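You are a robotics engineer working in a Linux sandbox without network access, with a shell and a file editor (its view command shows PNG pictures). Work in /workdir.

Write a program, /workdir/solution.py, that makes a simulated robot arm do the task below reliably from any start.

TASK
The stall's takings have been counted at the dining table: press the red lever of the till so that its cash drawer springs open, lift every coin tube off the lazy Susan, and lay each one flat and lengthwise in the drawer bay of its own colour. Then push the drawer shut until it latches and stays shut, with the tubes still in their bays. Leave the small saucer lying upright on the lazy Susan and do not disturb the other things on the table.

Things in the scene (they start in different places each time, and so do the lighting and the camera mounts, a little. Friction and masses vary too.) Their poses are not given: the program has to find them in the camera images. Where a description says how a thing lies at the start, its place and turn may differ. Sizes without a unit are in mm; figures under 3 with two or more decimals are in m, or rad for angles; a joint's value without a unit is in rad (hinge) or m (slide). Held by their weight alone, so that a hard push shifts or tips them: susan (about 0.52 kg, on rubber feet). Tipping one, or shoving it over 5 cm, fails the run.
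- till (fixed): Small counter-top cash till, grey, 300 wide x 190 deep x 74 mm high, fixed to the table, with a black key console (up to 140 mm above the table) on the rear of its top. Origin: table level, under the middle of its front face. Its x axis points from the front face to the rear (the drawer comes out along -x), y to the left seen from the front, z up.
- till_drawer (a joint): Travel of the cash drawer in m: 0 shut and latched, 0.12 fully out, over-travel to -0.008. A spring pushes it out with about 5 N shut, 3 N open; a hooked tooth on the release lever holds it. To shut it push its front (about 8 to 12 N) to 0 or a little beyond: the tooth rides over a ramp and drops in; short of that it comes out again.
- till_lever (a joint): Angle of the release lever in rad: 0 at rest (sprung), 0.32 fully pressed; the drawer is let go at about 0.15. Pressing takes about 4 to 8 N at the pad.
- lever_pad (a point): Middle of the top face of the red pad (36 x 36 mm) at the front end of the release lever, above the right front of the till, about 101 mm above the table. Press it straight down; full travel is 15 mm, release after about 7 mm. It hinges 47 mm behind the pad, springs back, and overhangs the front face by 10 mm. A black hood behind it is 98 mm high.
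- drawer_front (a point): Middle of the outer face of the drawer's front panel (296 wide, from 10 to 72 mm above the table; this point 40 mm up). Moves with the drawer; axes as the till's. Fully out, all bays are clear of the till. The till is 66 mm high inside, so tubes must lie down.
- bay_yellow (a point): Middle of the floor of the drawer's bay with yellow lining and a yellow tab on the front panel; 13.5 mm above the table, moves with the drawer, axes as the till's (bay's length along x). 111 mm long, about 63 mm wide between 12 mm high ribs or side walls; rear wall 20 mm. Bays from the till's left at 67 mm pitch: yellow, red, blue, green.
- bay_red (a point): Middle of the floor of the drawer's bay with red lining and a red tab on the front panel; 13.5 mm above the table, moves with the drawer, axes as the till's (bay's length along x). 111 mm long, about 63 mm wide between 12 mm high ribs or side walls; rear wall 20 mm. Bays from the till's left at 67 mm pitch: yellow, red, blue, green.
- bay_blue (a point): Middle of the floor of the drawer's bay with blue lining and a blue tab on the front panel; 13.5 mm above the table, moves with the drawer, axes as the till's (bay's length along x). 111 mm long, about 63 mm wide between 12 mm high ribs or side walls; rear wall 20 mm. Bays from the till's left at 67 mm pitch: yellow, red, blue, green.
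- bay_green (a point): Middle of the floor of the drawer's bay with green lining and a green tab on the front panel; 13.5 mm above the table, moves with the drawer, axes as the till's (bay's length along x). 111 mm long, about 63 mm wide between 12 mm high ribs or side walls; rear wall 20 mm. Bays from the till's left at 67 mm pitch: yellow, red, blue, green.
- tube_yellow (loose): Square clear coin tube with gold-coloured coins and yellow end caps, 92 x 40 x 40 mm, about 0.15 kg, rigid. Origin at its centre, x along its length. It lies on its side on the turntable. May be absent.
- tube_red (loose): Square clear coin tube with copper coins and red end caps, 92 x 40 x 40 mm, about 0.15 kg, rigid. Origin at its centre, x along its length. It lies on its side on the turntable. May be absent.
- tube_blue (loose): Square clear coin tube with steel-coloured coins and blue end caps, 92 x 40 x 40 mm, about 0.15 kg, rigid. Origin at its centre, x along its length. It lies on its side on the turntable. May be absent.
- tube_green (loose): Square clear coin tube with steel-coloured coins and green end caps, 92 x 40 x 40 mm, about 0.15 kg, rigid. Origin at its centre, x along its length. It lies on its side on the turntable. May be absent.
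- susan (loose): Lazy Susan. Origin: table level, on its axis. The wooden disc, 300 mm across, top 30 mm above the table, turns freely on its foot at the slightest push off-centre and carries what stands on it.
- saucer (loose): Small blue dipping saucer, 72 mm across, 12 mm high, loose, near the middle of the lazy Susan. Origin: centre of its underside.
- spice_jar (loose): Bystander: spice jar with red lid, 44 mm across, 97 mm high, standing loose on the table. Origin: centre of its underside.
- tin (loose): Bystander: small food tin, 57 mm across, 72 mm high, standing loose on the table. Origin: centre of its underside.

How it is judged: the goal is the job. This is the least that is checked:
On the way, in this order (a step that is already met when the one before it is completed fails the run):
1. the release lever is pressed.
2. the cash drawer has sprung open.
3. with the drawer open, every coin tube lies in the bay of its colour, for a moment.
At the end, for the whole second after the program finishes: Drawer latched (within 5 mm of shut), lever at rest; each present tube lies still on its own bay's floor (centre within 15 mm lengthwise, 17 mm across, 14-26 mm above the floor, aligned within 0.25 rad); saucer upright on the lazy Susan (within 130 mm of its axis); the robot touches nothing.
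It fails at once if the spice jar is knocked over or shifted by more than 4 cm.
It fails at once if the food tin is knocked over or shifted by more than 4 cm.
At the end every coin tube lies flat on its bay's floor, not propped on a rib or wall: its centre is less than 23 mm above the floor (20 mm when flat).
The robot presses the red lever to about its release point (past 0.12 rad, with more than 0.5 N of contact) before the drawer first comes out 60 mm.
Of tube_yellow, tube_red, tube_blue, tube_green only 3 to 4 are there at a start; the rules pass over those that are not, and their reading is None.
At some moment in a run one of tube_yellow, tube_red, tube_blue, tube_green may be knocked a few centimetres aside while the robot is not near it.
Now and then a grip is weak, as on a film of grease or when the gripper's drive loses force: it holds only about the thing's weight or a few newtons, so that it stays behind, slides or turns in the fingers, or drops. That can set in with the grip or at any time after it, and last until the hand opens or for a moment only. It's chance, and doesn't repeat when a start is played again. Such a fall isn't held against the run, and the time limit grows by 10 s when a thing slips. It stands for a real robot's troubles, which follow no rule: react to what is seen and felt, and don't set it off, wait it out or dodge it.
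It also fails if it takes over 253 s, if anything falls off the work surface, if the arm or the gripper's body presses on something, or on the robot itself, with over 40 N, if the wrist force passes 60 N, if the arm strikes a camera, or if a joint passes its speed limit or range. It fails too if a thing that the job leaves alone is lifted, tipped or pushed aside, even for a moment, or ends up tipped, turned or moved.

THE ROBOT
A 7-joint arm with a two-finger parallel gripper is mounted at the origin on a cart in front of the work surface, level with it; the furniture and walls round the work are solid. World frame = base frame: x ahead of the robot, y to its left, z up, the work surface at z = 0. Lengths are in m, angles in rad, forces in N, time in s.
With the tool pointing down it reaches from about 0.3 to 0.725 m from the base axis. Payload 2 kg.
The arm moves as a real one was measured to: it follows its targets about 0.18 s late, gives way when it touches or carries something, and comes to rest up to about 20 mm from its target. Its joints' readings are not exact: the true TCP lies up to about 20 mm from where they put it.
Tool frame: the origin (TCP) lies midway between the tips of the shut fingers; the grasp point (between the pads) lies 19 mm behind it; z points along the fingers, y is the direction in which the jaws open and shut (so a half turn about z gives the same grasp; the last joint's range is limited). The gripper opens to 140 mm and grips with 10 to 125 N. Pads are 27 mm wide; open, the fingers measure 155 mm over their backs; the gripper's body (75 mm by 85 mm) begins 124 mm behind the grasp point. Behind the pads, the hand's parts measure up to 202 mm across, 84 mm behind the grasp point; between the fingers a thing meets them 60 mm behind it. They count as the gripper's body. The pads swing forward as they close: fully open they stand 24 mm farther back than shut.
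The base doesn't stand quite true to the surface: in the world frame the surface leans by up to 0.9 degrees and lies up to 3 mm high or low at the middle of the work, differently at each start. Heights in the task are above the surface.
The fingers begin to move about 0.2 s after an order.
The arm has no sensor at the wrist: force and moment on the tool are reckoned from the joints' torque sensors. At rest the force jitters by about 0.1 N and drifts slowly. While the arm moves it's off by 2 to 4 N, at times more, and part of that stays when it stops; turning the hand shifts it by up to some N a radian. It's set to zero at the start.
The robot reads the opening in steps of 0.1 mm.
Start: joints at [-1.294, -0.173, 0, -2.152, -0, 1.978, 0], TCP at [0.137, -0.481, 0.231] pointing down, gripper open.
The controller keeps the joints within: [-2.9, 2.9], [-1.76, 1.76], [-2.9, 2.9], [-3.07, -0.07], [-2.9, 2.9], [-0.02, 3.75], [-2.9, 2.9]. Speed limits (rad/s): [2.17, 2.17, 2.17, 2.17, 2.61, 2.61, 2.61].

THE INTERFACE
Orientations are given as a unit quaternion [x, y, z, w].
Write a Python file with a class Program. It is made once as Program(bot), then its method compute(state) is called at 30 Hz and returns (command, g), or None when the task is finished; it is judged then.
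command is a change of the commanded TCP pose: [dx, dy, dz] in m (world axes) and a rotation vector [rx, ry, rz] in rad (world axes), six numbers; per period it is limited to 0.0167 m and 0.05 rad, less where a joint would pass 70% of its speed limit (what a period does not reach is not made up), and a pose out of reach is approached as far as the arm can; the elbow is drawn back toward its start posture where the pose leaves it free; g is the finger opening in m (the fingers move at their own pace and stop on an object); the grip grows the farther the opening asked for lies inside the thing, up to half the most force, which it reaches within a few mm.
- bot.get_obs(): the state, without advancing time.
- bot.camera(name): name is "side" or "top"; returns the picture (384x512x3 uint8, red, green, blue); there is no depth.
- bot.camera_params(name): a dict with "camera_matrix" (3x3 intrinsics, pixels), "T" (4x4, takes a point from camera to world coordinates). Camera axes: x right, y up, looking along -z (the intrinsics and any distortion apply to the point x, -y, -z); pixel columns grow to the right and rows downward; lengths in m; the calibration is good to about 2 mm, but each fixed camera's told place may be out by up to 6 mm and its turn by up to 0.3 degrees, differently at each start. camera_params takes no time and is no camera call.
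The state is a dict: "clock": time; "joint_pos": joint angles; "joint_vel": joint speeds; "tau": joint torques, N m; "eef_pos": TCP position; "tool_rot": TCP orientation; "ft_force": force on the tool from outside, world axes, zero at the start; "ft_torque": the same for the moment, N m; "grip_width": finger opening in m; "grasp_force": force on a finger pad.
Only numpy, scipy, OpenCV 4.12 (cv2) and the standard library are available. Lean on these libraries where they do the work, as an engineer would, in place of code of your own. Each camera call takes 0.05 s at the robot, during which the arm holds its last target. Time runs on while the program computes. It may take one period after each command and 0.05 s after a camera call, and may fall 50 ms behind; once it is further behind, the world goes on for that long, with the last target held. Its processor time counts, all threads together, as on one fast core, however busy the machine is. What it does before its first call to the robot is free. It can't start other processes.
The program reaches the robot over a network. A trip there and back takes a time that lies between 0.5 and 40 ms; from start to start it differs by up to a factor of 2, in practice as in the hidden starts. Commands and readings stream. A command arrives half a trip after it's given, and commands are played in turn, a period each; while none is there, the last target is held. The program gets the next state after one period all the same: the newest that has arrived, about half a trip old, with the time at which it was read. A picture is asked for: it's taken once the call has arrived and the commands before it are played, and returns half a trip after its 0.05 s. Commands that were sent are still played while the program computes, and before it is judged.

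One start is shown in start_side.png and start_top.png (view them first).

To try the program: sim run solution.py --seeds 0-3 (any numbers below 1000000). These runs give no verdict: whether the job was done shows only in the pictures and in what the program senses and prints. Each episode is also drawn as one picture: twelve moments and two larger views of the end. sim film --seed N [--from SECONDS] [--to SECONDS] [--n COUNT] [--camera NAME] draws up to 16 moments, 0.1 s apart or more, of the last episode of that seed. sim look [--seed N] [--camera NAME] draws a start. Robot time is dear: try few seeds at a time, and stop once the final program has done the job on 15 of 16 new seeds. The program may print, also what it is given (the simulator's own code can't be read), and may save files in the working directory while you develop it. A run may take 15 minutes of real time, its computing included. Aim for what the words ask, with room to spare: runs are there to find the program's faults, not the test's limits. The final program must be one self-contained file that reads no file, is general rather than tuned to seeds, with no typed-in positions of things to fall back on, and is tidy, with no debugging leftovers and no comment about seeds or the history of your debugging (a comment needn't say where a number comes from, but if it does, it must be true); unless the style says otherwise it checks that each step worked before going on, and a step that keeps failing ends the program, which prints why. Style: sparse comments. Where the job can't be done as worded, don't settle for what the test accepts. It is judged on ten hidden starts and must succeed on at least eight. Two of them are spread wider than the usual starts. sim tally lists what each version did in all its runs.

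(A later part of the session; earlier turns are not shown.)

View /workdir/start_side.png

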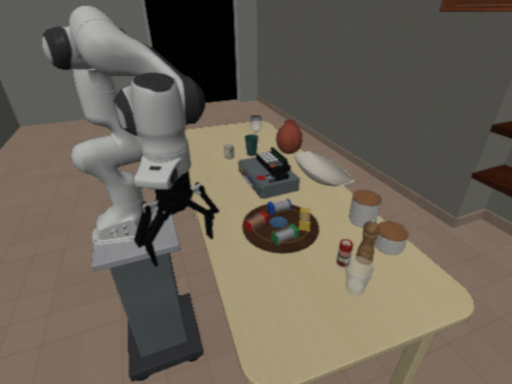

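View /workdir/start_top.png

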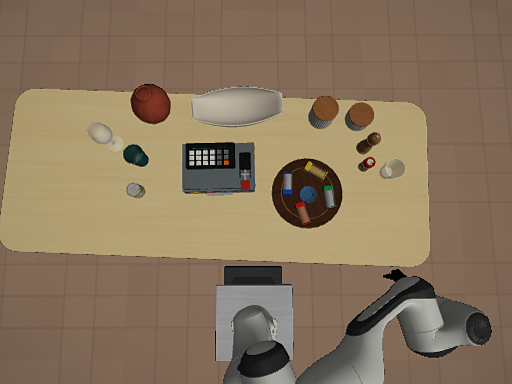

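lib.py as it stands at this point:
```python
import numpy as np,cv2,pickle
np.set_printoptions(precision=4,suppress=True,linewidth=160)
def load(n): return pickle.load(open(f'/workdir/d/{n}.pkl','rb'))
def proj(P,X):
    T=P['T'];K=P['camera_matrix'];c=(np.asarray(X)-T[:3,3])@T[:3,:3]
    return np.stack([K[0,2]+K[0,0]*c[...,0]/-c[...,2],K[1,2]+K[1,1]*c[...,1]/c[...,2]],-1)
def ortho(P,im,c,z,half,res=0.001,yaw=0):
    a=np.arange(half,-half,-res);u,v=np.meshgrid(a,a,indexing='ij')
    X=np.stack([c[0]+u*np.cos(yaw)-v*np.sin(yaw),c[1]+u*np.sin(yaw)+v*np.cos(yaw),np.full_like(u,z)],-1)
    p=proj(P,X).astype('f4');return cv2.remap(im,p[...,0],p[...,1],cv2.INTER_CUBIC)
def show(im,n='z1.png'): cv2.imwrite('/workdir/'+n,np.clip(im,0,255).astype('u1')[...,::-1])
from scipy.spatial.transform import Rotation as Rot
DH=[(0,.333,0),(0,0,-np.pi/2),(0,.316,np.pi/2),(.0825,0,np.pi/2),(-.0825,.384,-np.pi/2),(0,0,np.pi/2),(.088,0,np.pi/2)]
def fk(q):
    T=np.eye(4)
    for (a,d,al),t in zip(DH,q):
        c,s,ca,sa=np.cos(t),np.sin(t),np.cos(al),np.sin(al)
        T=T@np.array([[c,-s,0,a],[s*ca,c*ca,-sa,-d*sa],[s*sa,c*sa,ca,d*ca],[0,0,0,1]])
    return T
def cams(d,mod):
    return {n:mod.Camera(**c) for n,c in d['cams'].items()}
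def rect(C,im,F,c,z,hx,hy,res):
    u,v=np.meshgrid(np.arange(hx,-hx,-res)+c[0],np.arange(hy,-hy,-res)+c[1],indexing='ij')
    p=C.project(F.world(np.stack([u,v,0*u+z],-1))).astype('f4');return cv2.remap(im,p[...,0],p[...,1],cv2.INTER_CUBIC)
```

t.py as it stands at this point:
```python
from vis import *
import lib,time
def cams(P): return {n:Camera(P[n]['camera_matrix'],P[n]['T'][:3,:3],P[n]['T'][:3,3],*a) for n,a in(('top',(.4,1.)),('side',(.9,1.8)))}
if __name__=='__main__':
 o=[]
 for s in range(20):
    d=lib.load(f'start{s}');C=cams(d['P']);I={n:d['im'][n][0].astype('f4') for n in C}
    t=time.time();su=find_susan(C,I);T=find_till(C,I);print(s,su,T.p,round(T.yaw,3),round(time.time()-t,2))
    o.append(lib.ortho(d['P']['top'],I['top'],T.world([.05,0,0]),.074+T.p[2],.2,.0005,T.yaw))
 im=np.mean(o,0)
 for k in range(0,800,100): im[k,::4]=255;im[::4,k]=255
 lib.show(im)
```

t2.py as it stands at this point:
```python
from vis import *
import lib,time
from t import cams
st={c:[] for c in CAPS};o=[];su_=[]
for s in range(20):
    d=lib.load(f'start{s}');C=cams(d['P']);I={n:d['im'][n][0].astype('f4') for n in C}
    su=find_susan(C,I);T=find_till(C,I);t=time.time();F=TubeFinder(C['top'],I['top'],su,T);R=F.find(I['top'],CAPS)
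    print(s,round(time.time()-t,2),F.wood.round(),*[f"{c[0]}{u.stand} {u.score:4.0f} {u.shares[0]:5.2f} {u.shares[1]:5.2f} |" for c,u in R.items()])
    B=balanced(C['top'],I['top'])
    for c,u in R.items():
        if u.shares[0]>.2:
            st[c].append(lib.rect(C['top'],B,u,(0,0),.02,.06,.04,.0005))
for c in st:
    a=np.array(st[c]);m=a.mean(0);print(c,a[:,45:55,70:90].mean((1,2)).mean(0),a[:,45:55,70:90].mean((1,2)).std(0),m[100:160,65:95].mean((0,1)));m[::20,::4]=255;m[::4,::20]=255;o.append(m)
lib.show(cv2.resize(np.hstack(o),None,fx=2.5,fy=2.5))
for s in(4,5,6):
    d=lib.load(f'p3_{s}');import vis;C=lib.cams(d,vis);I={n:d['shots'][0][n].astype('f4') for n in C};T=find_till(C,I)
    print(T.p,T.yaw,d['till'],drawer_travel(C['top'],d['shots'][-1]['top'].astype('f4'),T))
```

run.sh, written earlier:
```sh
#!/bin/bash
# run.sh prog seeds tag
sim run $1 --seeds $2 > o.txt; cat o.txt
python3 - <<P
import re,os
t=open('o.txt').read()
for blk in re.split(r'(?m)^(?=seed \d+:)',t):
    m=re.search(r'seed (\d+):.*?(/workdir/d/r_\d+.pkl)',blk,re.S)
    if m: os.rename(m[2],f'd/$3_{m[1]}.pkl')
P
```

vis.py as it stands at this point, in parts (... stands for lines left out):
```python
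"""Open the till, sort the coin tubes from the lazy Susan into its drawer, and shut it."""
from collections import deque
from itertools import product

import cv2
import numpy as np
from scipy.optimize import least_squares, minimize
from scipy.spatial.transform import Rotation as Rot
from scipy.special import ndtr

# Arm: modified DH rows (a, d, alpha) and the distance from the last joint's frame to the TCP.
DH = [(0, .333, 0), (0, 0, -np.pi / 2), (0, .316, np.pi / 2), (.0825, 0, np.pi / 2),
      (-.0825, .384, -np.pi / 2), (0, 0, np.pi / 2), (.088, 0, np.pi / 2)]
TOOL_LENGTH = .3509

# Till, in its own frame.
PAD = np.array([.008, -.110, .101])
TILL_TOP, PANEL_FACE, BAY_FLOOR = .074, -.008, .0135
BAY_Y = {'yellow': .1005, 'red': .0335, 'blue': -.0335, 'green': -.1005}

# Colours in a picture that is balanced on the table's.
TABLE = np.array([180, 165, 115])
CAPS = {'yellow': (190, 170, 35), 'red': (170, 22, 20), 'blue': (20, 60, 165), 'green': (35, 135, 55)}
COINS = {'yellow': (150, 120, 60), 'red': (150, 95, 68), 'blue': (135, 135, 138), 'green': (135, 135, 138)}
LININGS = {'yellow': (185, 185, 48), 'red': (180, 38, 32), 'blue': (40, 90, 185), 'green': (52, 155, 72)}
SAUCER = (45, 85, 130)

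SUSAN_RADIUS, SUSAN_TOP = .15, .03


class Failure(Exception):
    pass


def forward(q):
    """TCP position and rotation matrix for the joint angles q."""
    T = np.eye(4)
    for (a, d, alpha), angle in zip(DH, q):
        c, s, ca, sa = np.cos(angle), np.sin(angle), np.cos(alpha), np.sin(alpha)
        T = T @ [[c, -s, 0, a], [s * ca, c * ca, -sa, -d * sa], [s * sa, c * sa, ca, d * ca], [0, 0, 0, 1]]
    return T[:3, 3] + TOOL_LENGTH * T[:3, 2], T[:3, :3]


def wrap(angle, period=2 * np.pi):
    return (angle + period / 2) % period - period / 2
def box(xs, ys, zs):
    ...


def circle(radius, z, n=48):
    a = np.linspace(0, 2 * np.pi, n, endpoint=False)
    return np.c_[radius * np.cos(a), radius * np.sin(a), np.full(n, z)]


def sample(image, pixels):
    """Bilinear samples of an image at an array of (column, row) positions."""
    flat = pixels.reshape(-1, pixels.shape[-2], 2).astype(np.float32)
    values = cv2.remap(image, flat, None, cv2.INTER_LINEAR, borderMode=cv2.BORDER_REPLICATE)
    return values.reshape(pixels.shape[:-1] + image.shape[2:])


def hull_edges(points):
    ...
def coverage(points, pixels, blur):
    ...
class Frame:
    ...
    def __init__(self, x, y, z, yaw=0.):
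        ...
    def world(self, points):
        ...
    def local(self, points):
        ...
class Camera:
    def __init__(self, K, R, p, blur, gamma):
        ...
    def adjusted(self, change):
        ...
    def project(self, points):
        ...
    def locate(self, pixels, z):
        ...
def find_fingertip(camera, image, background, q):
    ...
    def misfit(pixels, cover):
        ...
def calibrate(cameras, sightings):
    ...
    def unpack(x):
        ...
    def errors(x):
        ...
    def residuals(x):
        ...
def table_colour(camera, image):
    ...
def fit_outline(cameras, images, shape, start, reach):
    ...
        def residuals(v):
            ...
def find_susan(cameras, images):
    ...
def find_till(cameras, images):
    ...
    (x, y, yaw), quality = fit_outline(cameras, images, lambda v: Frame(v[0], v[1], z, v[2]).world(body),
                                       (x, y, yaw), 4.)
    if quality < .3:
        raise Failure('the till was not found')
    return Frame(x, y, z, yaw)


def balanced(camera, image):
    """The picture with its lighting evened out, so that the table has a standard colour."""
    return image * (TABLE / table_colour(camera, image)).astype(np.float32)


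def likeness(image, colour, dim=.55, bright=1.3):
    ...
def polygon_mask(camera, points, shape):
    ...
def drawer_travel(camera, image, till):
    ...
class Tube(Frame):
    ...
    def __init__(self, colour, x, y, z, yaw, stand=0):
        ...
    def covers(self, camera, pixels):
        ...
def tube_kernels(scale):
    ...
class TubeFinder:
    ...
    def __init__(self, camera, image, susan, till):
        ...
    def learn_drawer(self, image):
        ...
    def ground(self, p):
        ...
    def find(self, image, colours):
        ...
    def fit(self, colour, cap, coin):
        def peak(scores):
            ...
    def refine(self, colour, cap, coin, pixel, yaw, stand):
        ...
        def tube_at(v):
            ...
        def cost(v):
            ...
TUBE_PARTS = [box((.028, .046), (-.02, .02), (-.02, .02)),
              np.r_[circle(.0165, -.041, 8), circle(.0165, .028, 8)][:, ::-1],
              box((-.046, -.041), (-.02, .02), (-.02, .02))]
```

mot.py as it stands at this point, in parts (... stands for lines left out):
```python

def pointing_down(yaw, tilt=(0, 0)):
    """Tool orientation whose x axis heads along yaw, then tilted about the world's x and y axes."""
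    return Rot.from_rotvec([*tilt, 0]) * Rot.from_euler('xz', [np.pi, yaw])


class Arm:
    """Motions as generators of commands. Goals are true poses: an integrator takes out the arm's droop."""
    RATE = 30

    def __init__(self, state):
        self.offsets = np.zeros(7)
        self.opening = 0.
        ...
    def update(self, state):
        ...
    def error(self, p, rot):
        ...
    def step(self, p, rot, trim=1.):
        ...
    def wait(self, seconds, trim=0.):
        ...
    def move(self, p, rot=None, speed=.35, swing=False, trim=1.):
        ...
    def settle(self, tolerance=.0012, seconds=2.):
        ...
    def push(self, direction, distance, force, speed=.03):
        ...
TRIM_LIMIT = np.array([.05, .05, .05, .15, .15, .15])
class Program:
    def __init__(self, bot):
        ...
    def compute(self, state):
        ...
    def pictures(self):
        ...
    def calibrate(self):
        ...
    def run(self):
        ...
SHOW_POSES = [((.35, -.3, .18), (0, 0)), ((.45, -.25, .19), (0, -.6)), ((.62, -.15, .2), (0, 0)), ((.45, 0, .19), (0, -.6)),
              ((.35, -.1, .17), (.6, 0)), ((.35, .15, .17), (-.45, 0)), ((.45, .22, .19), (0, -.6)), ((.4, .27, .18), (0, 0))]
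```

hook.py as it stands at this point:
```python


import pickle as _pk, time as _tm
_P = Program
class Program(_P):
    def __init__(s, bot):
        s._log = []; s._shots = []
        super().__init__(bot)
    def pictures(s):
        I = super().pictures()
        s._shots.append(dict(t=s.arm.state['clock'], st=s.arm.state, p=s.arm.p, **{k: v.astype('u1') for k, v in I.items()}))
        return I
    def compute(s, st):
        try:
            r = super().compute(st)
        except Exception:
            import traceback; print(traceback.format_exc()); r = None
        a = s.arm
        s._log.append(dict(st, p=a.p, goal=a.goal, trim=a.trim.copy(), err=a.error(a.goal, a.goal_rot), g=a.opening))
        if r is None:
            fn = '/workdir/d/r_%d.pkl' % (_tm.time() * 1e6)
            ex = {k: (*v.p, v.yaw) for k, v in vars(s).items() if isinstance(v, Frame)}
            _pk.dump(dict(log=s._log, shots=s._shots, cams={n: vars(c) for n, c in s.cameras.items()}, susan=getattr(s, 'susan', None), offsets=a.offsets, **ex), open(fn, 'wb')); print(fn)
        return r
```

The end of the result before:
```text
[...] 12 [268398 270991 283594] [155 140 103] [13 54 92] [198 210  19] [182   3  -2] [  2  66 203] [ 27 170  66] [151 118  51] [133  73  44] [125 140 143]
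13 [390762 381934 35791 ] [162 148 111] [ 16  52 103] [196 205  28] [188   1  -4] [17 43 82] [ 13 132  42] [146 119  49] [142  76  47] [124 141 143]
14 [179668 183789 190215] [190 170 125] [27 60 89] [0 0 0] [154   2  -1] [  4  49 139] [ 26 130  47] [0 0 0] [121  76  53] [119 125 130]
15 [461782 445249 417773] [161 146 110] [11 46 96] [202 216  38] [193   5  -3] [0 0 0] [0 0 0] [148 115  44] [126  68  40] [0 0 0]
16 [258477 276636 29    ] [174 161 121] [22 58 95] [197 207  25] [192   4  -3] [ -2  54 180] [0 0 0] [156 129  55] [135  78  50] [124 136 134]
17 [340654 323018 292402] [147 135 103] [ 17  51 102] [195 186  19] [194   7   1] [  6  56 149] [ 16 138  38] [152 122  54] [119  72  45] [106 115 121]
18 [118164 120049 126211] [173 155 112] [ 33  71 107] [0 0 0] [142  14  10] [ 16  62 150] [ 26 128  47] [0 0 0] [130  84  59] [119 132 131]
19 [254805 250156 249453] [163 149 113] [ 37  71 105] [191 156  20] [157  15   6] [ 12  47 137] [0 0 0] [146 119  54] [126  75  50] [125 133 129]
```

```bash
cd /workdir; python3 - <<'E'
t=open('vis.py').read()
head=t[:t.index("def balanced")]
head=head[:head.index("# Till, in its")]+'''# Till, in its own frame.
PAD = np.array([.008, -.110, .101])
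TILL_TOP, PANEL_FACE, HANDLE_FACE, BAY_FLOOR, BAY_X_OPEN = .074, -.008, -.022, .0135, -.0615
BAY_Y = {'yellow': .1005, 'red': .0335, 'blue': -.0335, 'green': -.1005}
SUSAN_RADIUS, SUSAN_TOP, SAUCER_RADIUS = .15, .03, .036

# Colours in a picture whose lighting has been evened out so that the table has the colour TABLE.
TABLE = np.array([180, 165, 115], np.float32)
CAPS = {'yellow': (197, 190, 33), 'red': (178, 16, 11), 'blue': (13, 62, 165), 'green': (25, 138, 48)}
COINS = {'yellow': (147, 120, 57), 'red': (135, 83, 56), 'blue': (123, 129, 130), 'green': (123, 129, 130)}

REACH = .735
GRIP_HEIGHT = .015      # of the TCP above a tube's underside: the fingertips clear the ribs and the saucer
CARRY_HEIGHT = .118     # of the TCP with a tube: above the drawer's panel, yet only a short fall
SAFE_HEIGHT = .175      # of the empty hand: above the key console
TIME_LIMIT = 248

# Where the fingertips are shown to the cameras, with the tool's tilt; the top camera sees only the tilted ones.
SHOW_POSES = [((.35, -.3, .18), (0, 0)), ((.45, -.25, .19), (0, -.6)), ((.62, -.15, .2), (0, 0)),
              ((.45, 0, .19), (0, -.6)), ((.35, -.1, .17), (.6, 0)), ((.35, .15, .17), (-.45, 0)),
              ((.45, .22, .19), (0, -.6)), ((.4, .27, .18), (0, 0))]


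'''+head[head.index("class Failure"):]
head=head.replace('''def forward(q):
    """TCP position and rotation matrix for the joint angles q."""
    T = np.eye(4)
''','''def joint_frames(q):
    T, frames = np.eye(4), []
''').replace('''    return T[:3, 3] + TOOL_LENGTH * T[:3, 2], T[:3, :3]
''','''        frames.append(T)
    return np.array(frames)


def forward(q):
    """TCP position and rotation matrix for the joint angles q."""
    T = joint_frames(q)[-1]
    return T[:3, 3] + TOOL_LENGTH * T[:3, 2], T[:3, :3]


def jacobian(q):
    frames = joint_frames(q)
    axes = frames[:, :3, 2]
    return np.c_[np.cross(axes, frames[-1, :3, 3] + TOOL_LENGTH * axes[-1] - frames[:, :3, 3]), axes].T
''').replace("TOOL_LENGTH = .3509\n","TOOL_LENGTH = .3509\nJOINT_SPEEDS = np.array([2.17] * 4 + [2.61] * 3)\n")
head=head.replace('''def sample(''','''def slab(xs, ys, z):
    """Points that fill a level rectangle."""
    return box(*(np.linspace(a, b, int((b - a) / .004) + 2) for a, b in (xs, ys)), [z])


def sample(''')
rest='''def likeness(image, colour, dim=.55):
    """From 0 to 1, how much each pixel looks like a colour under some shading."""
    colour = np.array(colour, np.float32)
    gain = np.clip(image @ colour / (colour @ colour), dim, 1.3)
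    distance = np.linalg.norm(image - gain[..., None] * colour, axis=-1)
    return np.exp(-(distance / (.2 * gain * np.linalg.norm(colour))) ** 2)


def polygon_mask(camera, points, shape):
    corners = cv2.convexHull(np.round(camera.project(points) * 16).astype(np.int32))
    return cv2.fillConvexPoly(np.zeros(shape[:2], np.uint8), corners, 1, shift=4) > 0


class Tube(Frame):
    """A tube's centre and the heading of its thick cap; it lies on its side or stands on an end."""
    PARTS = [box((.028, .046), (-.02, .02), (-.02, .02)),
             np.r_[circle(.0165, -.041, 8), circle(.0165, .028, 8)][:, ::-1],
             box((-.046, -.041), (-.02, .02), (-.02, .02))]

    def __init__(self, colour, x, y, z, yaw, standing):
        super().__init__(x, y, z, yaw)
        self.colour, self.standing, self.score = colour, standing, 0.
        self.half = np.array([.02, .02, .046] if standing else [.046, .02, .02])

    def top_face(self):
        return self.world(slab(*np.outer(self.half[:2], [-1, 1]), self.half[2]))

    def covers(self, camera, pixels):
        """How much of each pixel shows caps, and how much shows coins."""
        axes = slice(None, None, -1 if self.standing else 1)
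        thick, coins, thin = (coverage(camera.project(self.world(part[:, axes])), pixels, camera.blur + .2)
                              for part in self.PARTS)
        eye = self.local(camera.p)[axes][0]
        coins = coins * (1 - (thick if eye > 0 else thin))
        return np.maximum(thick, thin) * (1 - coins), coins


def tube_templates(scale):
    """Cap and coin masks of a tube seen from above, for a range of headings in the picture."""
    v, u = np.mgrid[-13:14, -13:14] * scale
    for angle in np.arange(0, 2 * np.pi, np.pi / 12):
        along, across = u * np.cos(angle) + v * np.sin(angle), abs(v * np.cos(angle) - u * np.sin(angle))
        middle = (along > -.041) & (along < .028)
        caps = ~middle & (abs(along) < .046) & (across < .02)
        yield angle, caps.astype(np.float32), (middle & (across < .015)).astype(np.float32)


class Scene:
    """The till and the lazy Susan, and what the top camera shows of the loose things on and around them."""

    def __init__(self, cameras, images):
        self.camera, image = cameras['top'], images['top']
        self.till, self.susan = find_till(cameras, images), find_susan(cameras, images)
        self.bay_x = BAY_X_OPEN
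        hood = self.till.world(slab((.09, .12), (-.12, -.1), .098))
        self.black = .7 * np.median(sample(image, self.camera.project(hood)), 0)
        self.gain = TABLE / (table_colour(self.camera, image) - self.black)

        # The scene as it would look without tubes.
        self.empty = self.balanced(image)
        self.disc = polygon_mask(self.camera, self.susan + circle(SUSAN_RADIUS, SUSAN_TOP), image.shape)
        wood = np.median(self.empty[self.disc & (self.empty.max(2) < 90)], 0)
        self.empty[polygon_mask(self.camera, self.susan + circle(SUSAN_RADIUS + .015, .05), image.shape)] = TABLE
        self.empty[self.disc] = wood

        corners = self.camera.project(box((.21, .95), (-.62, .62), [0]))
        self.origin = np.maximum(corners.min(0), 0).astype(int)
        self.window = tuple(map(slice, self.origin[::-1], corners.max(0).astype(int)[::-1]))
        self.templates = list(tube_templates((self.camera.p[2] - .06) / self.camera.K[0, 0]))

    def balanced(self, image):
        return (image - self.black) * self.gain

    def bay(self, colour):
        return Frame(*self.till.world([self.bay_x, BAY_Y[colour], BAY_FLOOR]), self.till.yaw)

    def learn_open_drawer(self, image):
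        """Measure the empty bays by their linings; False if they are not all out."""
        image, xs, middles = self.balanced(image), np.arange(-.135, -.002, .001), []
        for y in BAY_Y.values():
            strip = sample(image, self.camera.project(self.till.world(box(xs, [y + .015], [BAY_FLOOR]))))
            lining = (np.ptp(strip, axis=1) > 70) & (strip.min(1) < 85)
            if lining.sum() > 92:
                middles.append(xs[lining].mean())
        if len(middles) < 3:
            return False
        self.bay_x = np.median(middles)
        area = polygon_mask(self.camera, self.till.world(box((-.145, .01), (-.152, .152), (0, TILL_TOP))), image.shape)
        self.empty[area] = image[area]
        return True

    def is_table(self, image, points):
        return likeness(self.balanced(sample(image, self.camera.project(points))), TABLE, .8) > .55

    def drawer_is_shut(self, image):
        beside_handle = np.r_[slab((-.1, -.02), (.08, .12), .04), slab((-.1, -.02), (-.12, -.08), .04)]
        return self.is_table(image, self.till.world(beside_handle)).mean() > .93

    def on_susan(self, p):
        return np.linalg.norm((p - self.susan)[:2]) < SUSAN_RADIUS

    def ground(self, p):
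        """Height of what a tube at p would lie on."""
        x, y, _ = self.till.local(p)
        if self.on_susan(p):
            return self.susan[2] + SUSAN_TOP
        if abs(y) < .15 and -.125 < x < .19:
            return self.till.p[2] + (TILL_TOP if x > 0 else BAY_FLOOR)
        distances = [np.linalg.norm((p - other)[:2]) for other in (self.susan, self.till.p)]
        return np.average([self.till.p[2], self.susan[2]], weights=distances)

    def free_spot(self, image, near):
        """A clear patch of table, well within reach."""
        spots = box(np.arange(.33, .52, .02), np.arange(-.5, .5, .02), [0])
        spots = spots[abs(np.hypot(spots[:, 0], spots[:, 1]) - .5) < .14]
        patch = np.concatenate([circle(radius, 0, 24) for radius in (.02, .045, .07, .095)])
        spots = spots[self.is_table(image, spots[:, None] + patch).all(1)]
        if not len(spots):
            raise Failure('no room on the table to put a tube down')
        spot = spots[np.argmin(np.linalg.norm(spots - near, axis=1))]
        return np.r_[spot[:2], self.ground(spot)]

    def fixtures(self):
        """Points on the tops of the till's parts and of the lazy Susan's rim."""
        parts = [slab((0, .19), (-.15, .15), TILL_TOP), slab((-.01, .14), (-.13, -.09), PAD[2]),
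                 slab((.08, .19), (-.07, .135), .14), slab((-.128, -.118), (-.148, .148), .072)]
        return np.r_[self.till.world(np.concatenate(parts)), self.susan + circle(SUSAN_RADIUS, SUSAN_TOP, 200)]

    def find_saucer(self, image):
        image = self.balanced(image)
        blue = ((image[..., 2] > image[..., 0] + 30) & self.disc).astype(np.float32)
        round_patch = cv2.getStructuringElement(cv2.MORPH_ELLIPSE, (17, 17)).astype(np.float32)
        _, share, _, pixel = cv2.minMaxLoc(cv2.filter2D(blue, -1, round_patch / round_patch.sum()))
        return self.camera.locate(pixel, self.susan[2] + SUSAN_TOP + .01) if share > .5 else None

    def find_tubes(self, image, colours):
        """The tubes of these colours that are seen, by colour."""
        saucer, image = self.find_saucer(image), self.balanced(image)
        change = np.linalg.norm(image - self.empty, axis=2)
        plain = np.exp(-(change / np.where(self.disc, 35, 16)) ** 2)
        if saucer is not None:
            dish = polygon_mask(self.camera, saucer + circle(SAUCER_RADIUS, 0), image.shape)
            plain[dish] = likeness(image[dish], np.median(image[dish], 0), .7)
        image, plain = image[self.window], plain[self.window].astype(np.float32)
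        caps = {colour: likeness(image, CAPS[colour], .45) for colour in CAPS}
        found = {}
        for colour in colours:
            others = np.max([caps[other] for other in caps if other != colour], 0)
            cap = caps[colour] - np.maximum(plain, others)
            coin = likeness(image, COINS[colour]) - np.maximum(plain, .7 * np.maximum(others, caps[colour]))
            found[colour] = self.best_tube(colour, cap, coin)
        return found

    def best_tube(self, colour, cap, coin):
        """The pose that gathers the most from maps of the evidence for caps and for coins."""
        def peak(scores):
            _, value, _, pixel = cv2.minMaxLoc(scores)
            return value, np.array(pixel) + self.origin

        peaks = [(*peak(cv2.filter2D(cap, -1, a) + cv2.filter2D(coin, -1, b)), angle) for angle, a, b in self.templates]
        _, pixel, angle = max(peaks, key=lambda entry: entry[0])
        here, ahead = self.camera.locate([pixel, pixel + [np.cos(angle), np.sin(angle)]], .05)
        yaw = np.arctan2(ahead[1] - here[1], ahead[0] - here[0])
        starts = [(pixel, yaw, False), (pixel, yaw + np.pi, False)]
        square, pixel = peak(cv2.blur(cap, (9, 9)))
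        if square > .5:
            starts += [(pixel, 0, True), (pixel, np.pi / 4, True)]
        return max((self.refine(colour, cap, coin, *start) for start in starts), key=lambda tube: tube.score)

    def refine(self, colour, cap, coin, pixel, yaw, standing):
        z = self.ground(self.camera.locate(pixel, .1 if standing else .05)) + (.046 if standing else .02)
        x, y, _ = self.camera.locate(pixel, z + (.046 if standing else .01))
        pixels = pixel + box(range(-17, 18), range(-17, 18), [0])[:, :2]
        evidence = [sample(values, pixels - self.origin) for values in (cap, coin)]

        def tube_at(v):
            return Tube(colour, x + v[0] * .004, y + v[1] * .004, z, yaw + v[2] * .1, standing)

        def cost(v):
            return -sum(a @ b for a, b in zip(tube_at(v).covers(self.camera, pixels), evidence))

        best = minimize(cost, np.zeros(3), method='Nelder-Mead',
                        options=dict(initial_simplex=np.r_[np.zeros((1, 3)), np.eye(3)], xatol=.07, fatol=.1))
        tube = tube_at(best.x)
        tube.score = -best.fun
        tube.shares = [a @ b / a.sum() for a, b in zip(tube.covers(self.camera, pixels), evidence)]
        return tube
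'''
open('vis.py','w').write(head+rest)
E
cat > t2.py <<'E'
from vis import *
import lib,time,vis
from t import cams
for s in range(20):
    d=lib.load(f'start{s}');C=cams(d['P']);I={n:d['im'][n][0].astype('f4') for n in C}
    F=Scene(C,I);t=time.time();R=F.find_tubes(I['top'],CAPS)
    print(s,round(time.time()-t,2),F.drawer_is_shut(I['top']),*[f"{c[0]}{u.standing:d} {u.score:4.0f} {u.shares[0]:5.2f} {u.shares[1]:5.2f} |" for c,u in R.items()],F.free_spot(I['top'],F.susan).round(2),round(max(np.hypot(*u.p[:2]) for u in R.values() if u.score>80),3))
for s in(4,5,6):
    d=lib.load(f'p3_{s}');C=lib.cams(d,vis);I={n:d['shots'][0][n].astype('f4') for n in C};F=Scene(C,I);im=d['shots'][-1]['top'].astype('f4')
    print(F.learn_open_drawer(im),F.bay_x,F.drawer_is_shut(im))
E
python3 t2.py
```

```text
0 0.64 True y0  122  0.50  0.67 | r0  134  0.39  0.80 | b0  132  0.27  0.88 | g0   66 -0.52  0.88 | [ 0.39 -0.06  0.  ] 0.705
1 0.66 True y0   16 -0.71  0.49 | r0  143  0.48  0.81 | b0  147  0.41  0.86 | g0  148  0.39  0.86 | [ 0.37  0.   -0.01] 0.595
2 0.7 True y0  122  0.39  0.67 | r0  122  0.30  0.78 | b0  135  0.34  0.86 | g0  147  0.44  0.87 | [ 0.35 -0.48  0.  ] 0.6
3 0.65 True y0  115  0.41  0.65 | r0  122  0.34  0.80 | b0  138  0.37  0.88 | g0  135  0.33  0.87 | [ 0.35  0.14 -0.  ] 0.715
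4 0.72 True y0  128  0.54  0.63 | r0  139  0.42  0.79 | b0  151  0.37  0.85 | g0  145  0.36  0.86 | [ 0.41 -0.04 -0.  ] 0.607
5 0.69 True y0  106  0.45  0.57 | r0  132  0.47  0.79 | b0  126  0.30  0.83 | g0  122  0.22  0.83 | [0.41 0.04 0.  ] 0.659
6 0.72 True y0   97  0.27  0.57 | r0  117  0.20  0.78 | b0  137  0.43  0.80 | g0  138  0.33  0.84 | [ 0.43 -0.08  0.01] 0.693
7 0.63 True y0   17 -0.71  0.52 | r0  142  0.37  0.81 | b0  147  0.43  0.84 | g0  144  0.34  0.84 | [ 0.45 -0.02  0.  ] 0.616
8 0.67 True y0  117  0.51  0.61 | r0   -9 -0.56  0.23 | b0  128  0.31  0.83 | g0  137  0.32  0.85 | [ 0.37 -0.04 -0.  ] 0.669
9 0.65 True y0  111  0.44  0.62 | r0  132  0.29  0.83 | b0  143  0.38  0.88 | g0   60 -0.61  0.87 | [ 0.39  0.04 -0.  ] 0.601
10 0.7 True y0  110  0.42  0.63 | r0  127  0.30  0.80 | b0  126  0.33  0.81 | g0  112  0.19  0.78 | [ 0.39 -0.08  0.01] 0.703
11 0.63 True y0  113  0.31  0.64 | r0  -32 -0.84  0.32 | b0  147  0.44  0.86 | g0  134  0.29  0.84 | [0.47 0.   0.01] 0.642
12 0.67 True y0  110  0.30  0.64 | r0  130  0.31  0.79 | b0  138  0.36  0.86 | g0  138  0.41  0.85 | [0.35 0.1  0.  ] 0.633
13 0.67 True y0  115  0.49  0.63 | r0  132  0.34  0.81 | b0   67 -0.62  0.86 | g0  135  0.40  0.86 | [ 0.47 -0.04 -0.  ] 0.719
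14 0.63 True y0    0 -0.62  0.47 | r0  114  0.20  0.75 | b0  140  0.33  0.88 | g0  149  0.33  0.88 | [ 0.51 -0.06 -0.01] 0.687
15 0.61 True y0  104  0.34  0.59 | r0  128  0.35  0.81 | b0  132  0.24  0.85 | g0   64 -0.50  0.85 | [ 0.35 -0.2  -0.01] 0.722
16 0.62 True y0  110  0.51  0.61 | r0  136  0.41  0.82 | b0  133  0.33  0.84 | g0   59 -0.51  0.84 | [0.51 0.08 0.01] 0.694
17 0.7 True y0  110  0.42  0.64 | r0  136  0.39  0.80 | b0  134  0.41  0.81 | g0  131  0.34  0.80 | [ 0.35 -0.12 -0.  ] 0.679
18 0.63 True y0   11 -0.72  0.49 | r0  118  0.27  0.74 | b0  132  0.30  0.85 | g0  142  0.39  0.84 | [0.43 0.04 0.  ] 0.621
19 0.67 True y0   99  0.21  0.66 | r0  121  0.23  0.80 | b0  128  0.29  0.84 | g0   57 -0.65  0.84 | [ 0.41  0.44 -0.  ] 0.655
True -0.06099999999999994 False
True -0.061999999999999944 False
False -0.0615 True
```

```bash
cd /workdir; python3 - <<'E'
t=open('vis.py').read()
t=t.replace("""            found[colour] = self.best_tube(colour, cap, coin)
""","""            tube = self.best_tube(colour, cap, coin)
            if tube.score > 25 and tube.cap_share > -.25:
                found[colour] = tube
""").replace("""        tube.score = -best.fun
        tube.shares = [a @ b / a.sum() for a, b in zip(tube.covers(self.camera, pixels), evidence)]
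""","""        tube.score = -best.fun
        tube.cap_share = np.average(evidence[0], weights=tube.covers(self.camera, pixels)[0])
""").replace("self.colour, self.standing, self.score = colour, standing, 0.","self.colour, self.standing = colour, standing\n        self.score = self.cap_share = 0.")
t=t.replace("from collections import deque","from collections import Counter, deque, namedtuple")
open('vis.py','w').write(t)
E
cat > mot.py <<'E'


Grasp = namedtuple('Grasp', 'margin p yaw width opening shift')


def plan_grasp(tube, obstacles):
    """The grip with most room round the fingers: across the tube if possible, else over its ends."""
    z = tube.p[2] - tube.half[2] + (.05 if tube.standing else GRIP_HEIGHT)
    obstacles = obstacles[obstacles[:, 2] > z - .004]
    options = []
    for turn in (0, np.pi / 2):
        over_ends = bool(turn) and not tube.standing
        frame, width = Frame(*tube.p[:2], z, tube.yaw + turn), .092 if over_ends else .04
        along, across, _ = frame.local(obstacles).T
        for gap, shift in product((.015, .011, .008, .006), [0] if turn or tube.standing else np.linspace(-.024, .024, 7)):
            room = np.hypot(np.maximum(abs(along - shift) - .0135, 0),
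                            np.maximum(abs(across) - width / 2 - gap - .01, 0)).min(initial=1)
            margin = min(room, gap)
            grasp = Grasp(margin, frame.world([shift, 0, 0]), frame.yaw, width, width + 2 * gap, shift)
            options.append((margin - .15 * abs(shift) - .012 * over_ends + .05 * (margin > .002), grasp))
    return max(options, key=lambda option: option[0])[1]


def plan_turn(susan, tube, obstacles):
    """Fingertip path on the disc that turns it until the tube is within easy reach."""
    def turned(points, angle):
        return Frame(*susan, angle).world(points - susan)

    spots = susan + np.concatenate([circle(radius, SUSAN_TOP, 72) for radius in (.07, .09, .11)])
    spots = spots[np.linalg.norm(spots[:, None, :2] - obstacles[:, :2], axis=2).min(1) > .03]
    options = []
    for angle in np.linspace(-2.4, 2.4, 32):
        paths = np.array([turned(spots, a) for a in np.linspace(0, angle, int(abs(angle) / .012) + 2)])
        radii = np.linalg.norm(paths[..., :2], axis=2)
        usable = np.flatnonzero((radii.max(0) < REACH) & (radii.min(0) > .33))
        if len(usable):
            best = usable[np.argmin(abs(np.linalg.norm((spots[usable] - susan)[:, :2], axis=1) - .09))]
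            distance = np.linalg.norm(turned(tube.p, angle)[:2])
            options.append((max(distance, REACH - .05) + .005 * abs(angle), paths[:, best]))
    if not options:
        raise Failure('no free place on the lazy Susan to turn it by')
    return min(options, key=lambda option: option[0])[1]


def pointing_down(yaw, tilt=(0, 0)):
    """Tool orientation whose x axis heads along yaw, then tilted about the world's x and y axes."""
    return Rot.from_rotvec([*tilt, 0]) * Rot.from_euler('xz', [np.pi, yaw])


def bearing(p):
    return np.arctan2(p[1], p[0])


def handy_yaw(yaw, p):
    """Of the two equivalent jaw headings at p, the one that keeps the last joint nearer mid-range."""
    return bearing(p) + wrap(yaw - bearing(p), np.pi)


class Arm:
    """Motions as generators of commands. Goals are true poses: an integrator takes out the arm's droop."""
    RATE = 30
    TRIM_LIMIT = np.array([.04] * 3 + [.12] * 3)

    def __init__(self, state):
        self.offsets, self.trim, self.opening = np.zeros(7), np.zeros(6), 0.
        self.forces = deque(maxlen=3)
        self.update(state)
        self.goal, self.goal_rot = self.sent, self.sent_rot = self.p, self.rot
        self.past = deque([(self.p, self.rot)], maxlen=7)

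    def update(self, state):
        self.state = state
        self.p, R = forward(state['joint_pos'] + self.offsets)
        self.rot = Rot.from_matrix(R)
        self.forces.append(state['ft_force'])
        self.force = np.mean(self.forces, 0)

    def error(self, p, rot):
        return np.r_[p - self.p, (rot * self.rot.inv()).as_rotvec()]

    def step(self, p, rot, trim=1.):
        self.goal, self.goal_rot = np.array(p, float), rot
        self.past.append((self.goal, rot))
        then, then_rot = self.past[0]
        if np.linalg.norm(self.goal - then) < .015 and (rot * then_rot.inv()).magnitude() < .04:
            error = np.clip(self.error(then, then_rot), -.2 * self.TRIM_LIMIT, .2 * self.TRIM_LIMIT)
            self.trim = np.clip(self.trim + 2.5 / self.RATE * trim * error, -self.TRIM_LIMIT, self.TRIM_LIMIT)
        move = self.goal + self.trim[:3] - self.sent
        turn = (Rot.from_rotvec(self.trim[3:]) * rot * self.sent_rot.inv()).as_rotvec()
        move *= min(1, .016 / (np.linalg.norm(move) + 1e-9))
        turn *= min(1, .048 / (np.linalg.norm(turn) + 1e-9))
        self.sent, self.sent_rot = self.sent + move, Rot.from_rotvec(turn) * self.sent_rot
        return np.r_[move, turn]

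    def wait(self, seconds, trim=0.):
        for _ in range(round(seconds * self.RATE)):
            yield self.step(self.goal, self.goal_rot, trim)

    def move(self, p, rot=None, speed=.4, swing=False):
        """Smooth move along a line or, with swing, round the base; slowed where a joint would run fast."""
        start, start_rot, p = self.goal, self.goal_rot, np.array(p, float)
        turn = np.zeros(3) if rot is None else (rot * start_rot.inv()).as_rotvec()
        if abs(turn[2]) > 2:
            # The last joint cannot turn through the back, so go round by the front.
            headings = [wrap(bearing(r.apply([1, 0, 0])) - bearing(v)) + bearing(v) for r, v in ((start_rot, start), (rot, p))]
            if (headings[1] - headings[0]) * turn[2] < 0:
                turn *= 1 - 2 * np.pi / np.linalg.norm(turn)
        a, b = (np.array([np.hypot(*v[:2]), bearing(v), v[2]]) for v in (start, p))

        def point(phase):
            s = phase * phase * (3 - 2 * phase)
            r, angle, z = a + s * (b - a)
            return s, np.array([r * np.cos(angle), r * np.sin(angle), z]) if swing else start + s * (p - start)

        stride = 1 / (1.5 * self.RATE * max(np.linalg.norm(p - start) / speed, np.linalg.norm(turn) / 1.3, .25))
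        phase = 0
        while phase < 1:
            (s0, p0), (s1, p1) = point(phase), point(min(phase + stride, 1))
            rates = np.linalg.pinv(jacobian(self.state['joint_pos'])) @ np.r_[p1 - p0, (s1 - s0) * turn] * self.RATE
            phase = min(phase + stride / np.clip(abs(rates / JOINT_SPEEDS).max() / .5, 1, 4), 1)
            s, target = point(phase)
            yield self.step(target, Rot.from_rotvec(s * turn) * start_rot, 0)

    def settle(self, tolerance=.0015, seconds=1.5):
        calm = 0
        for _ in range(int(seconds * self.RATE)):
            yield self.step(self.goal, self.goal_rot)
            e = self.error(self.goal, self.goal_rot)
            calm = calm + 1 if np.linalg.norm(e[:3]) < tolerance and np.linalg.norm(e[3:]) < 12 * tolerance else 0
            if calm >= 4:
                return

    def push(self, p, force, speed, overdrive=0.):
        """Move straight to p, or up to overdrive beyond it until the TCP is there. True if resisted by force."""
        start, base = self.goal, self.force
        distance = np.linalg.norm(p - start)
        direction = (p - start) / distance
        trim = np.r_[abs(direction) < .7, 1, 1, 1]
        for tick, travel in enumerate(np.arange(0, distance + overdrive, speed / self.RATE)):
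            # The force reading shifts as the joints start to move, so its zero is taken once under way.
            starting, resistance = tick < 12, (base - self.force) @ direction
            if resistance > force + 4 * starting:
                return True
            if tick == 11 and resistance < 4:
                base = self.force
            if overdrive and (self.p - start) @ direction > distance:
                return False
            yield self.step(start + travel * direction, self.goal_rot, trim)
        if not overdrive:
            self.goal = p
        return False

    def ease_off(self, lift=0.):
        """Stop pressing down."""
        self.goal = np.r_[self.goal[:2], self.p[2] + lift]
        yield from self.wait(.3)

    def grip(self, opening):
        self.opening = opening
        yield from self.wait(.35 + abs(self.state['grip_width'] - opening) / .24)


class Program:
    def __init__(self, bot):
        self.bot, self.cameras = bot, {}
        for name, blur, gamma in (('top', .4, 1.), ('side', .9, 1.8)):
            told = bot.camera_params(name)
            T = np.array(told['T'])
            self.cameras[name] = Camera(np.array(told['camera_matrix']), T[:3, :3], T[:3, 3], blur, gamma)
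        self.arm, self.scene = Arm(bot.get_obs()), None
        self.job = self.run()

    def compute(self, state):
        self.arm.update(state)
        try:
            if state['clock'] > TIME_LIMIT:
                raise Failure('out of time')
            return next(self.job), self.arm.opening
        except Failure as failure:
            print('Gave up:', failure)
        except StopIteration:
            print('Done: the tubes were seen in their bays and the drawer is shut.')
        return None

    def report(self, message):
        print(f"{self.arm.state['clock']:5.1f} s: {message}")

    def picture(self, name):
        return self.bot.camera(name).astype(np.float32)

    def pictures(self):
        return {name: self.picture(name) for name in self.cameras}

    def run(self):
        first = self.pictures()
        yield from self.calibrate(first)
        self.scene = Scene(self.cameras, first)
        colours = list(self.scene.find_tubes(first['top'], CAPS))
        if len(colours) < 3:
            raise Failure(f'only these tubes were found: {colours}')
        self.report(f"tubes to put away: {', '.join(colours)}")
        images, tries = (yield from self.open_drawer()), Counter()
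        for _ in range(3):
            yield from self.fill_drawer(images, colours, tries)
            yield from self.shut_drawer()
            images = yield from self.look()
            if self.scene.drawer_is_shut(images['top']):
                return
            self.report('the drawer did not latch')
        raise Failure('the drawer does not stay shut')

    def calibrate(self, background):
        """Show the shut fingertips to the cameras against light backgrounds; fit the arm's and the cameras' errors."""
        arm, sightings = self.arm, []
        light = {name: cv2.blur(np.minimum(image.mean(2), 130), (11, 11)) for name, image in background.items()}
        shifts = box(np.linspace(-.02, .04, 4), np.linspace(-.08, .08, 9), (0, .03, .06))
        for centre, tilt in SHOW_POSES:
            names = ('side', 'top') if any(tilt) else ('side',)
            score = np.min([sample(light[n], self.cameras[n].project(centre + shifts)) for n in names], 0)
            point = centre + shifts[np.argmax(score - 100 * np.linalg.norm(shifts, axis=1))]
            yield from arm.move(point, pointing_down(0, tilt), swing=True)
            yield from arm.wait(.5, trim=.5)
            for name in names:
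                q = arm.state['joint_pos']
                pixel = find_fingertip(self.cameras[name], self.picture(name), background[name], q)
                if pixel is not None:
                    sightings.append((name, q, pixel))
        if len(sightings) < 6:
            raise Failure('the cameras did not see the fingertips')
        arm.offsets, self.cameras, errors = calibrate(self.cameras, sightings)
        agreeing = Counter(name for (name, _, _), error in zip(sightings, errors) if error < 1)
        if agreeing['top'] < 2 or agreeing['side'] < 4:
            raise Failure('the sightings of the fingertips do not agree')

    def travel(self, p, rot, height=SAFE_HEIGHT):
        """Rise to a safe height, swing across and come down to p."""
        arm = self.arm
        if arm.goal[2] < height - .015:
            yield from arm.move([*arm.goal[:2], height - .01], speed=.25)
        yield from arm.move([*p[:2], max(p[2], height)], rot, swing=True)
        if p[2] < height:
            yield from arm.move(p, speed=.2)

    def look(self):
        """Take the arm out of the cameras' way and picture the scene once the lazy Susan is at rest."""
        side = np.sign(self.scene.susan[1])
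        yield from self.travel(np.array([.17, .31 * side, .2]), pointing_down(.3 * side))
        before = self.picture('top')
        for _ in range(20):
            yield from self.arm.wait(.4)
            image = self.picture('top')
            if (abs(image - before).max(2)[self.scene.disc] > 30).sum() < 12:
                return {'top': image, 'side': self.picture('side')}
            before = image
        raise Failure('the lazy Susan does not come to rest')

    def open_drawer(self):
        arm, till = self.arm, self.scene.till
        for forward_by in (.009, .014, .004):
            # Press ahead of the pad's middle: it tilts, and then the fingers' rear edge bears on it.
            pad = PAD - [forward_by, 0, 0]
            yield from self.travel(till.world(pad + [0, 0, .018]), pointing_down(till.yaw))
            yield from arm.settle(.002)
            yield from arm.push(till.world(pad - [0, 0, .011]), 24, .025, overdrive=.03)
            yield from arm.ease_off(-.004)
            yield from arm.wait(.3)
            images = yield from self.look()
            if self.scene.learn_open_drawer(images['top']):
                return images
            self.report('the drawer did not open')
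        raise Failure('the drawer does not open')

    def seated(self, tube):
        bay = self.scene.bay(tube.colour)
        x, y, _ = bay.local(tube.p)
        return not tube.standing and abs(x) < .0085 and abs(y) + .046 * abs(np.sin(tube.yaw - bay.yaw)) < .0105

    def fill_drawer(self, images, colours, tries):
        """Look, deal with one tube and look again, until every tube is seen lying in its bay."""
        scene = self.scene
        while True:
            tubes = scene.find_tubes(images['top'], colours)
            loose = [tube for tube in tubes.values() if not self.seated(tube)]
            if loose:
                grasps = {}
                for tube in loose:
                    others = [other.top_face() for other in tubes.values() if other is not tube]
                    fixed = scene.fixtures()
                    grasps[tube] = plan_grasp(tube, np.concatenate(others + [fixed]))

                def difficulty(tube):
                    grasp = grasps[tube]
                    return (np.hypot(*grasp.p[:2]) > REACH, grasp.margin < .002 or grasp.width > .05,
                            tries[tube.colour], -round(grasp.margin, 3), np.hypot(*grasp.p[:2]))

                tube = min(loose, key=difficulty)
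                tries[tube.colour] += 1
                if tries[tube.colour] > 6:
                    raise Failure(f'the {tube.colour} tube could not be laid in its bay')
                if np.hypot(*grasps[tube].p[:2]) > REACH and scene.on_susan(tube.p):
                    yield from self.turn_susan(tube, tubes, images['top'])
                else:
                    yield from self.put_away(tube, grasps[tube], images)
            elif len(tubes) == len(colours):
                return
            else:
                tries['search'] += 1
                if tries['search'] > 3:
                    raise Failure(f'cannot see these tubes any more: {sorted(set(colours) - set(tubes))}')
            images = yield from self.look()

    def turn_susan(self, tube, tubes, image):
        """Drag the disc round with the fingertips."""
        arm, scene = self.arm, self.scene
        self.report(f'turning the lazy Susan to reach the {tube.colour} tube')
        obstacles, saucer = [other.top_face() for other in tubes.values()], scene.find_saucer(image)
        if saucer is not None:
            obstacles += [saucer + circle(radius, 0) for radius in (SAUCER_RADIUS, SAUCER_RADIUS / 2)]
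        path = plan_turn(scene.susan, tube, np.concatenate(obstacles))
        arm.opening = 0
        yield from self.travel(path[0] + [0, 0, .06], pointing_down(bearing(scene.susan)))
        yield from arm.settle(.003)
        touched = yield from arm.push(path[0] - [0, 0, .01], 3.5, .025, overdrive=.01)
        if touched and arm.p[2] < path[0, 2] + .01:
            for point in [*path, *[path[-1]] * 15]:
                yield arm.step([*point[:2], arm.p[2] - .005], arm.goal_rot, np.array([.5, .5, 0, 1, 1, 1]))
        yield from arm.ease_off(.01)

    def has_moved(self, tube, before):
        """Whether the side camera now shows something else where it saw the tube's caps."""
        camera, now = self.cameras['side'], self.picture('side')
        area = polygon_mask(camera, tube.world(box(*np.outer(tube.half, [-1, 1]))), now.shape)
        gain = TABLE / table_colour(camera, before)
        caps = area & (likeness(before * gain, CAPS[tube.colour], .4) > .25)
        caps &= cv2.erode(now.max(2), np.ones((3, 3))) > 28
        return caps.sum() > 12 and (abs(now - before).max(2)[caps] > 35).mean() > .3

    def holding(self, grasp):
        return abs(self.arm.state['grip_width'] - grasp.width) < .005

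    def put_away(self, tube, grasp, images):
        """One try at a tube. Whatever goes wrong, the hand ends up open and the next look shows the result."""
        arm = self.arm
        awkward = tube.standing or grasp.width > .05
        spot = self.scene.free_spot(images['top'], tube.p) if awkward else None
        yaw = handy_yaw(grasp.yaw, grasp.p)
        arm.opening = grasp.opening
        yield from self.travel(np.r_[grasp.p[:2], tube.p[2] + tube.half[2] + .03], pointing_down(yaw))
        yield from arm.settle(.002)
        if self.has_moved(tube, images['side']):
            return self.report(f'the {tube.colour} tube has moved')
        if (yield from arm.push(grasp.p, 6, .05)):
            self.report(f'the fingers met something by the {tube.colour} tube')
            yield from arm.ease_off(.003)
        else:
            yield from arm.settle(.002, 1.)
        yield from arm.grip(grasp.width - .012)
        taken_at = arm.p
        if not self.holding(grasp):
            self.report(f'missed the {tube.colour} tube')
        elif awkward:
            yield from self.lay_on_table(tube, grasp, spot)
        else:
            # Where the TCP is from the middle of the tube's underside, in the hand's heading.
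            offset = [grasp.shift * np.cos(yaw - grasp.yaw), 0, taken_at[2] - grasp.p[2] + GRIP_HEIGHT]
            yield from self.lay_in_bay(tube, grasp, yaw, np.array(offset))
        yield from arm.grip(max(grasp.opening if awkward else .054, arm.state['grip_width'] + .008))

    def lay_in_bay(self, tube, grasp, yaw, offset):
        arm, till, bay = self.arm, self.scene.till, self.scene.bay(tube.colour)
        ahead = handy_yaw(bay.yaw, bay.p)
        target = Frame(*bay.p, ahead).world(offset)
        start, end = till.local(arm.goal), till.local(target)
        start[2] = end[2] = max(CARRY_HEIGHT, start[2] + .05)
        route = [start, end]
        if start[0] > -.06:
            # Come round the till's front corner.
            route.insert(1, np.array([end[0], np.sign(start[1]) * .21 if abs(start[1]) > .15 else start[1], end[2]]))
        for k, point in enumerate(route):
            yield from arm.move(till.world(point), pointing_down(ahead if k else yaw), speed=.3 if k else .15)
            if not self.holding(grasp):
                return self.report(f'the {tube.colour} tube slipped out')
        yield from arm.settle()
        if not (yield from arm.push(target + [0, 0, .02], 5, .06)):
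            if not self.holding(grasp):
                return self.report(f'the {tube.colour} tube slipped out')
            yield from arm.push(target - [0, 0, .008], 4, .025, overdrive=.01)
        self.report(f'{tube.colour} tube set down {1000 * (arm.p - target)[2]:+.0f} mm from the height expected')
        yield from arm.ease_off()

    def lay_on_table(self, tube, grasp, spot):
        """Put a standing or hemmed-in tube down where it can be gripped across; a standing one is leaned over."""
        arm = self.arm
        self.report(f'moving the {tube.colour} tube to a free spot')
        tilt = (.7 * (np.sign(spot[1]) or 1), 0) if tube.standing else (0, 0)
        yield from arm.move([*arm.goal[:2], .2], speed=.15)
        yield from arm.move([*spot[:2], .2], pointing_down(handy_yaw(np.pi / 2, spot)), speed=.25)
        yield from arm.move(spot + [0, 0, .09], Rot.from_rotvec([*tilt, 0]) * arm.goal_rot, speed=.15)
        yield from arm.settle(.003)
        if self.holding(grasp):
            yield from arm.push(spot + [0, 0, .008], 4, .035)
            yield from arm.ease_off()

    def shut_drawer(self):
        """Push the handle with the shut fingers until the drawer is at its inner stop."""
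        arm, till = self.arm, self.scene.till
        start = till.world([HANDLE_FACE - .12 - .0135 - .02, 0, .03])
        # Close to the base the elbow runs out of travel unless the wrist leans outward.
        lean = max(.32 - np.hypot(*start[:2]), 0) / TOOL_LENGTH
        arm.opening = 0
        yield from self.travel(start, pointing_down(till.yaw, lean * till.R[:2, 1]))
        yield from arm.settle(.003)
        almost = till.world([HANDLE_FACE - .0135 - .02, 0, .03])
        if not (yield from arm.push(almost, 18, .06)):
            yield from arm.move(almost, pointing_down(till.yaw))
            yield from arm.push(till.world([HANDLE_FACE - .0135 + .012, 0, .03]), 17, .02, overdrive=.03)
            yield from arm.wait(.3)
        self.report(f'pushed the drawer to {1000 * till.local(arm.p)[0]:.0f} mm')
        yield from arm.move(till.world([till.local(arm.p)[0] - .025, 0, .03]), speed=.06)
E
cat > hook.py <<'E'


import pickle as _pk, time as _tm
_P = Program
_ft = Scene.find_tubes
def _ft2(s, image, colours):
    r = _ft(s, image, colours)
    print('     ', *['%s%s %s %.2f s%.0f c%.2f|' % (c[0], 'UP' * u.standing, (s.bay(c).local(u.p)[:2] * 1e3).round(1), wrap(u.yaw - s.till.yaw, np.pi), u.score, u.cap_share) for c, u in r.items()])
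    return r
Scene.find_tubes = _ft2
class Program(_P):
    def __init__(s, bot):
        s._log = []; s._shots = []
        super().__init__(bot)
    def picture(s, n):
        I = super().picture(n)
        s._shots.append(dict(t=s.arm.state['clock'], n=n, p=s.arm.p, im=I.astype('u1')))
        return I
    def compute(s, st):
        try:
            r = super().compute(st)
        except Exception:
            import traceback; print(traceback.format_exc()); r = None
        a = s.arm; g = s.job; names = []
        while g is not None and hasattr(g, 'gi_code'): names.append(g.gi_code.co_name); g = g.gi_yieldfrom
        s._log.append(dict(st, p=a.p, goal=a.goal, trim=a.trim.copy(), err=a.error(a.goal, a.goal_rot), g=a.opening, what='/'.join(names[-2:])))
        if r is None:
            fn = '/workdir/d/r_%d.pkl' % (_tm.time() * 1e6); sc = s.scene
            _pk.dump(dict(log=s._log, shots=s._shots, cams={n: vars(c) for n, c in s.cameras.items()}, susan=sc and sc.susan, till=sc and (*sc.till.p, sc.till.yaw), offsets=a.offsets), open(fn, 'wb')); print(fn)
        return r
E
cat vis.py mot.py hook.py > dev.py; ./run.sh dev.py 5-6 a
```

```text
seed 5: ran (121.21 s, 4.82 s of it while the program computed)
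  peaks (forces smoothed over 0.04 s; joint_speed as a share of its limit): {'wrist_N': 18.47, 'joint_speed': 0.55}
  printed:
          y [ 68.  392.9] -0.18 s106 c0.46| r [110.1 356.1] -0.71 s132 c0.48| b [233.3 470.2] 0.55 s127 c0.31| g [185.4 647.3] 1.29 s123 c0.24|
     14.2 s: tubes to put away: yellow, red, blue, green
          y [ 68.9 392.8] -0.19 s107 c0.46| r [111.2 356. ] -0.71 s133 c0.49| b [234.3 470.2] 0.55 s127 c0.31| g [186.4 647.3] 1.29 s123 c0.23|
     37.7 s: red tube set down +3 mm from the height expected
          y [ 68.9 391.4] -0.16 s108 c0.48| r [ 0.8 -2.6] 0.03 s120 c0.24| b [235.3 472.4] 0.56 s128 c0.32| g [185.  647.8] 1.31 s123 c0.22|
     53.7 s: yellow tube set down +2 mm from the height expected
          y [ 0.9 -1.7] -0.03 s104 c0.41| r [ 0.7 -2.5] 0.02 s121 c0.26| b [166.4 424.1] -0.38 s136 c0.44| g [210.7 560.9] 0.39 s116 c0.18|
     65.0 s: the green tube slipped out
          y [ 0.8 -1.8] -0.03 s104 c0.41| r [ 0.6 -2.5] 0.02 s120 c0.25| b [167.7 424.2] -0.36 s133 c0.41| g [212.2 561. ] 0.39 s117 c0.16|
     81.7 s: blue tube set down +2 mm from the height expected
          y [ 0.8 -1.8] -0.04 s105 c0.42| r [ 0.7 -2.5] 0.02 s121 c0.26| b [-1.4 -0.7] -0.03 s129 c0.31| g [213.1 563.2] 0.43 s118 c0.19|
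    100.3 s: green tube set down +0 mm from the height expected
          y [ 0.8 -1.9] -0.04 s105 c0.44| r [ 0.7 -2.5] 0.02 s121 c0.26| b [-1.4 -0.7] -0.04 s129 c0.31| g [-3.1 -1.6] 0.01 s117 c0.12|
    115.1 s: pushed the drawer to -16 mm
    Done: the tubes were seen in their bays and the drawer is shut.
    /workdir/d/r_1799214961665182.pkl
seed 6: ran (107.81 s, 4.33 s of it while the program computed)
  peaks (forces smoothed over 0.04 s; joint_speed as a share of its limit): {'wrist_N': 19.88, 'joint_speed': 0.65}
  printed:
          y [  59.3 -643.5] -0.03 s98 c0.28| r [ 163.4 -475.5] -1.46 s118 c0.22| b [  65.4 -318. ] 0.07 s137 c0.44| g [ -36.6 -331.4] -0.25 s139 c0.35|
     14.5 s: tubes to put away: yellow, red, blue, green
          y [  75.7 -584.4] 0.20 s99 c0.34| r [ 162.8 -460.7] -1.32 s116 c0.20| b [  53.6 -317.2] 0.19 s138 c0.40| g [ -36.8 -344.3] -0.10 s141 c0.37|
     36.1 s: green tube set down -3 mm from the height expected
          y [  76.1 -584.1] 0.21 s99 c0.34| r [ 162.8 -459.7] -1.29 s116 c0.20| b [  52.4 -317.5] 0.21 s136 c0.38| g [-1.3  0.1] 0.01 s127 c0.32|
     52.3 s: blue tube set down -2 mm from the height expected
          y [  75.6 -584.4] 0.20 s97 c0.32| r [ 162.9 -461. ] -1.30 s116 c0.19| b [-0.3 -0.2] 0.03 s128 c0.33| g [-1.3  0.1] 0.01 s130 c0.34|
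     70.3 s: yellow tube set down -1 mm from the height expected
          y [-1.7 -0.5] 0.01 s106 c0.43| r [ 162.5 -457.6] -1.29 s120 c0.24| b [-0.5 -0.3] 0.03 s127 c0.32| g [-1.4  0.2] 0.02 s129 c0.34|
     88.0 s: red tube set down +11 mm from the height expected
          y [-1.7 -0.5] 0.01 s106 c0.44| r [-0.6  0.2] 0.03 s119 c0.30| b [-0.5 -0.3] 0.03 s128 c0.33| g [-1.2  0.2] 0.02 s129 c0.34|
    101.9 s: pushed the drawer to -16 mm
    Done: the tubes were seen in their bays and the drawer is shut.
    /workdir/d/r_1799214946062716.pkl
seed 5 drawn, picture: /workdir/pics/film_29_5.png
seed 6 drawn, picture: /workdir/pics/film_29_6.png
2 run
```

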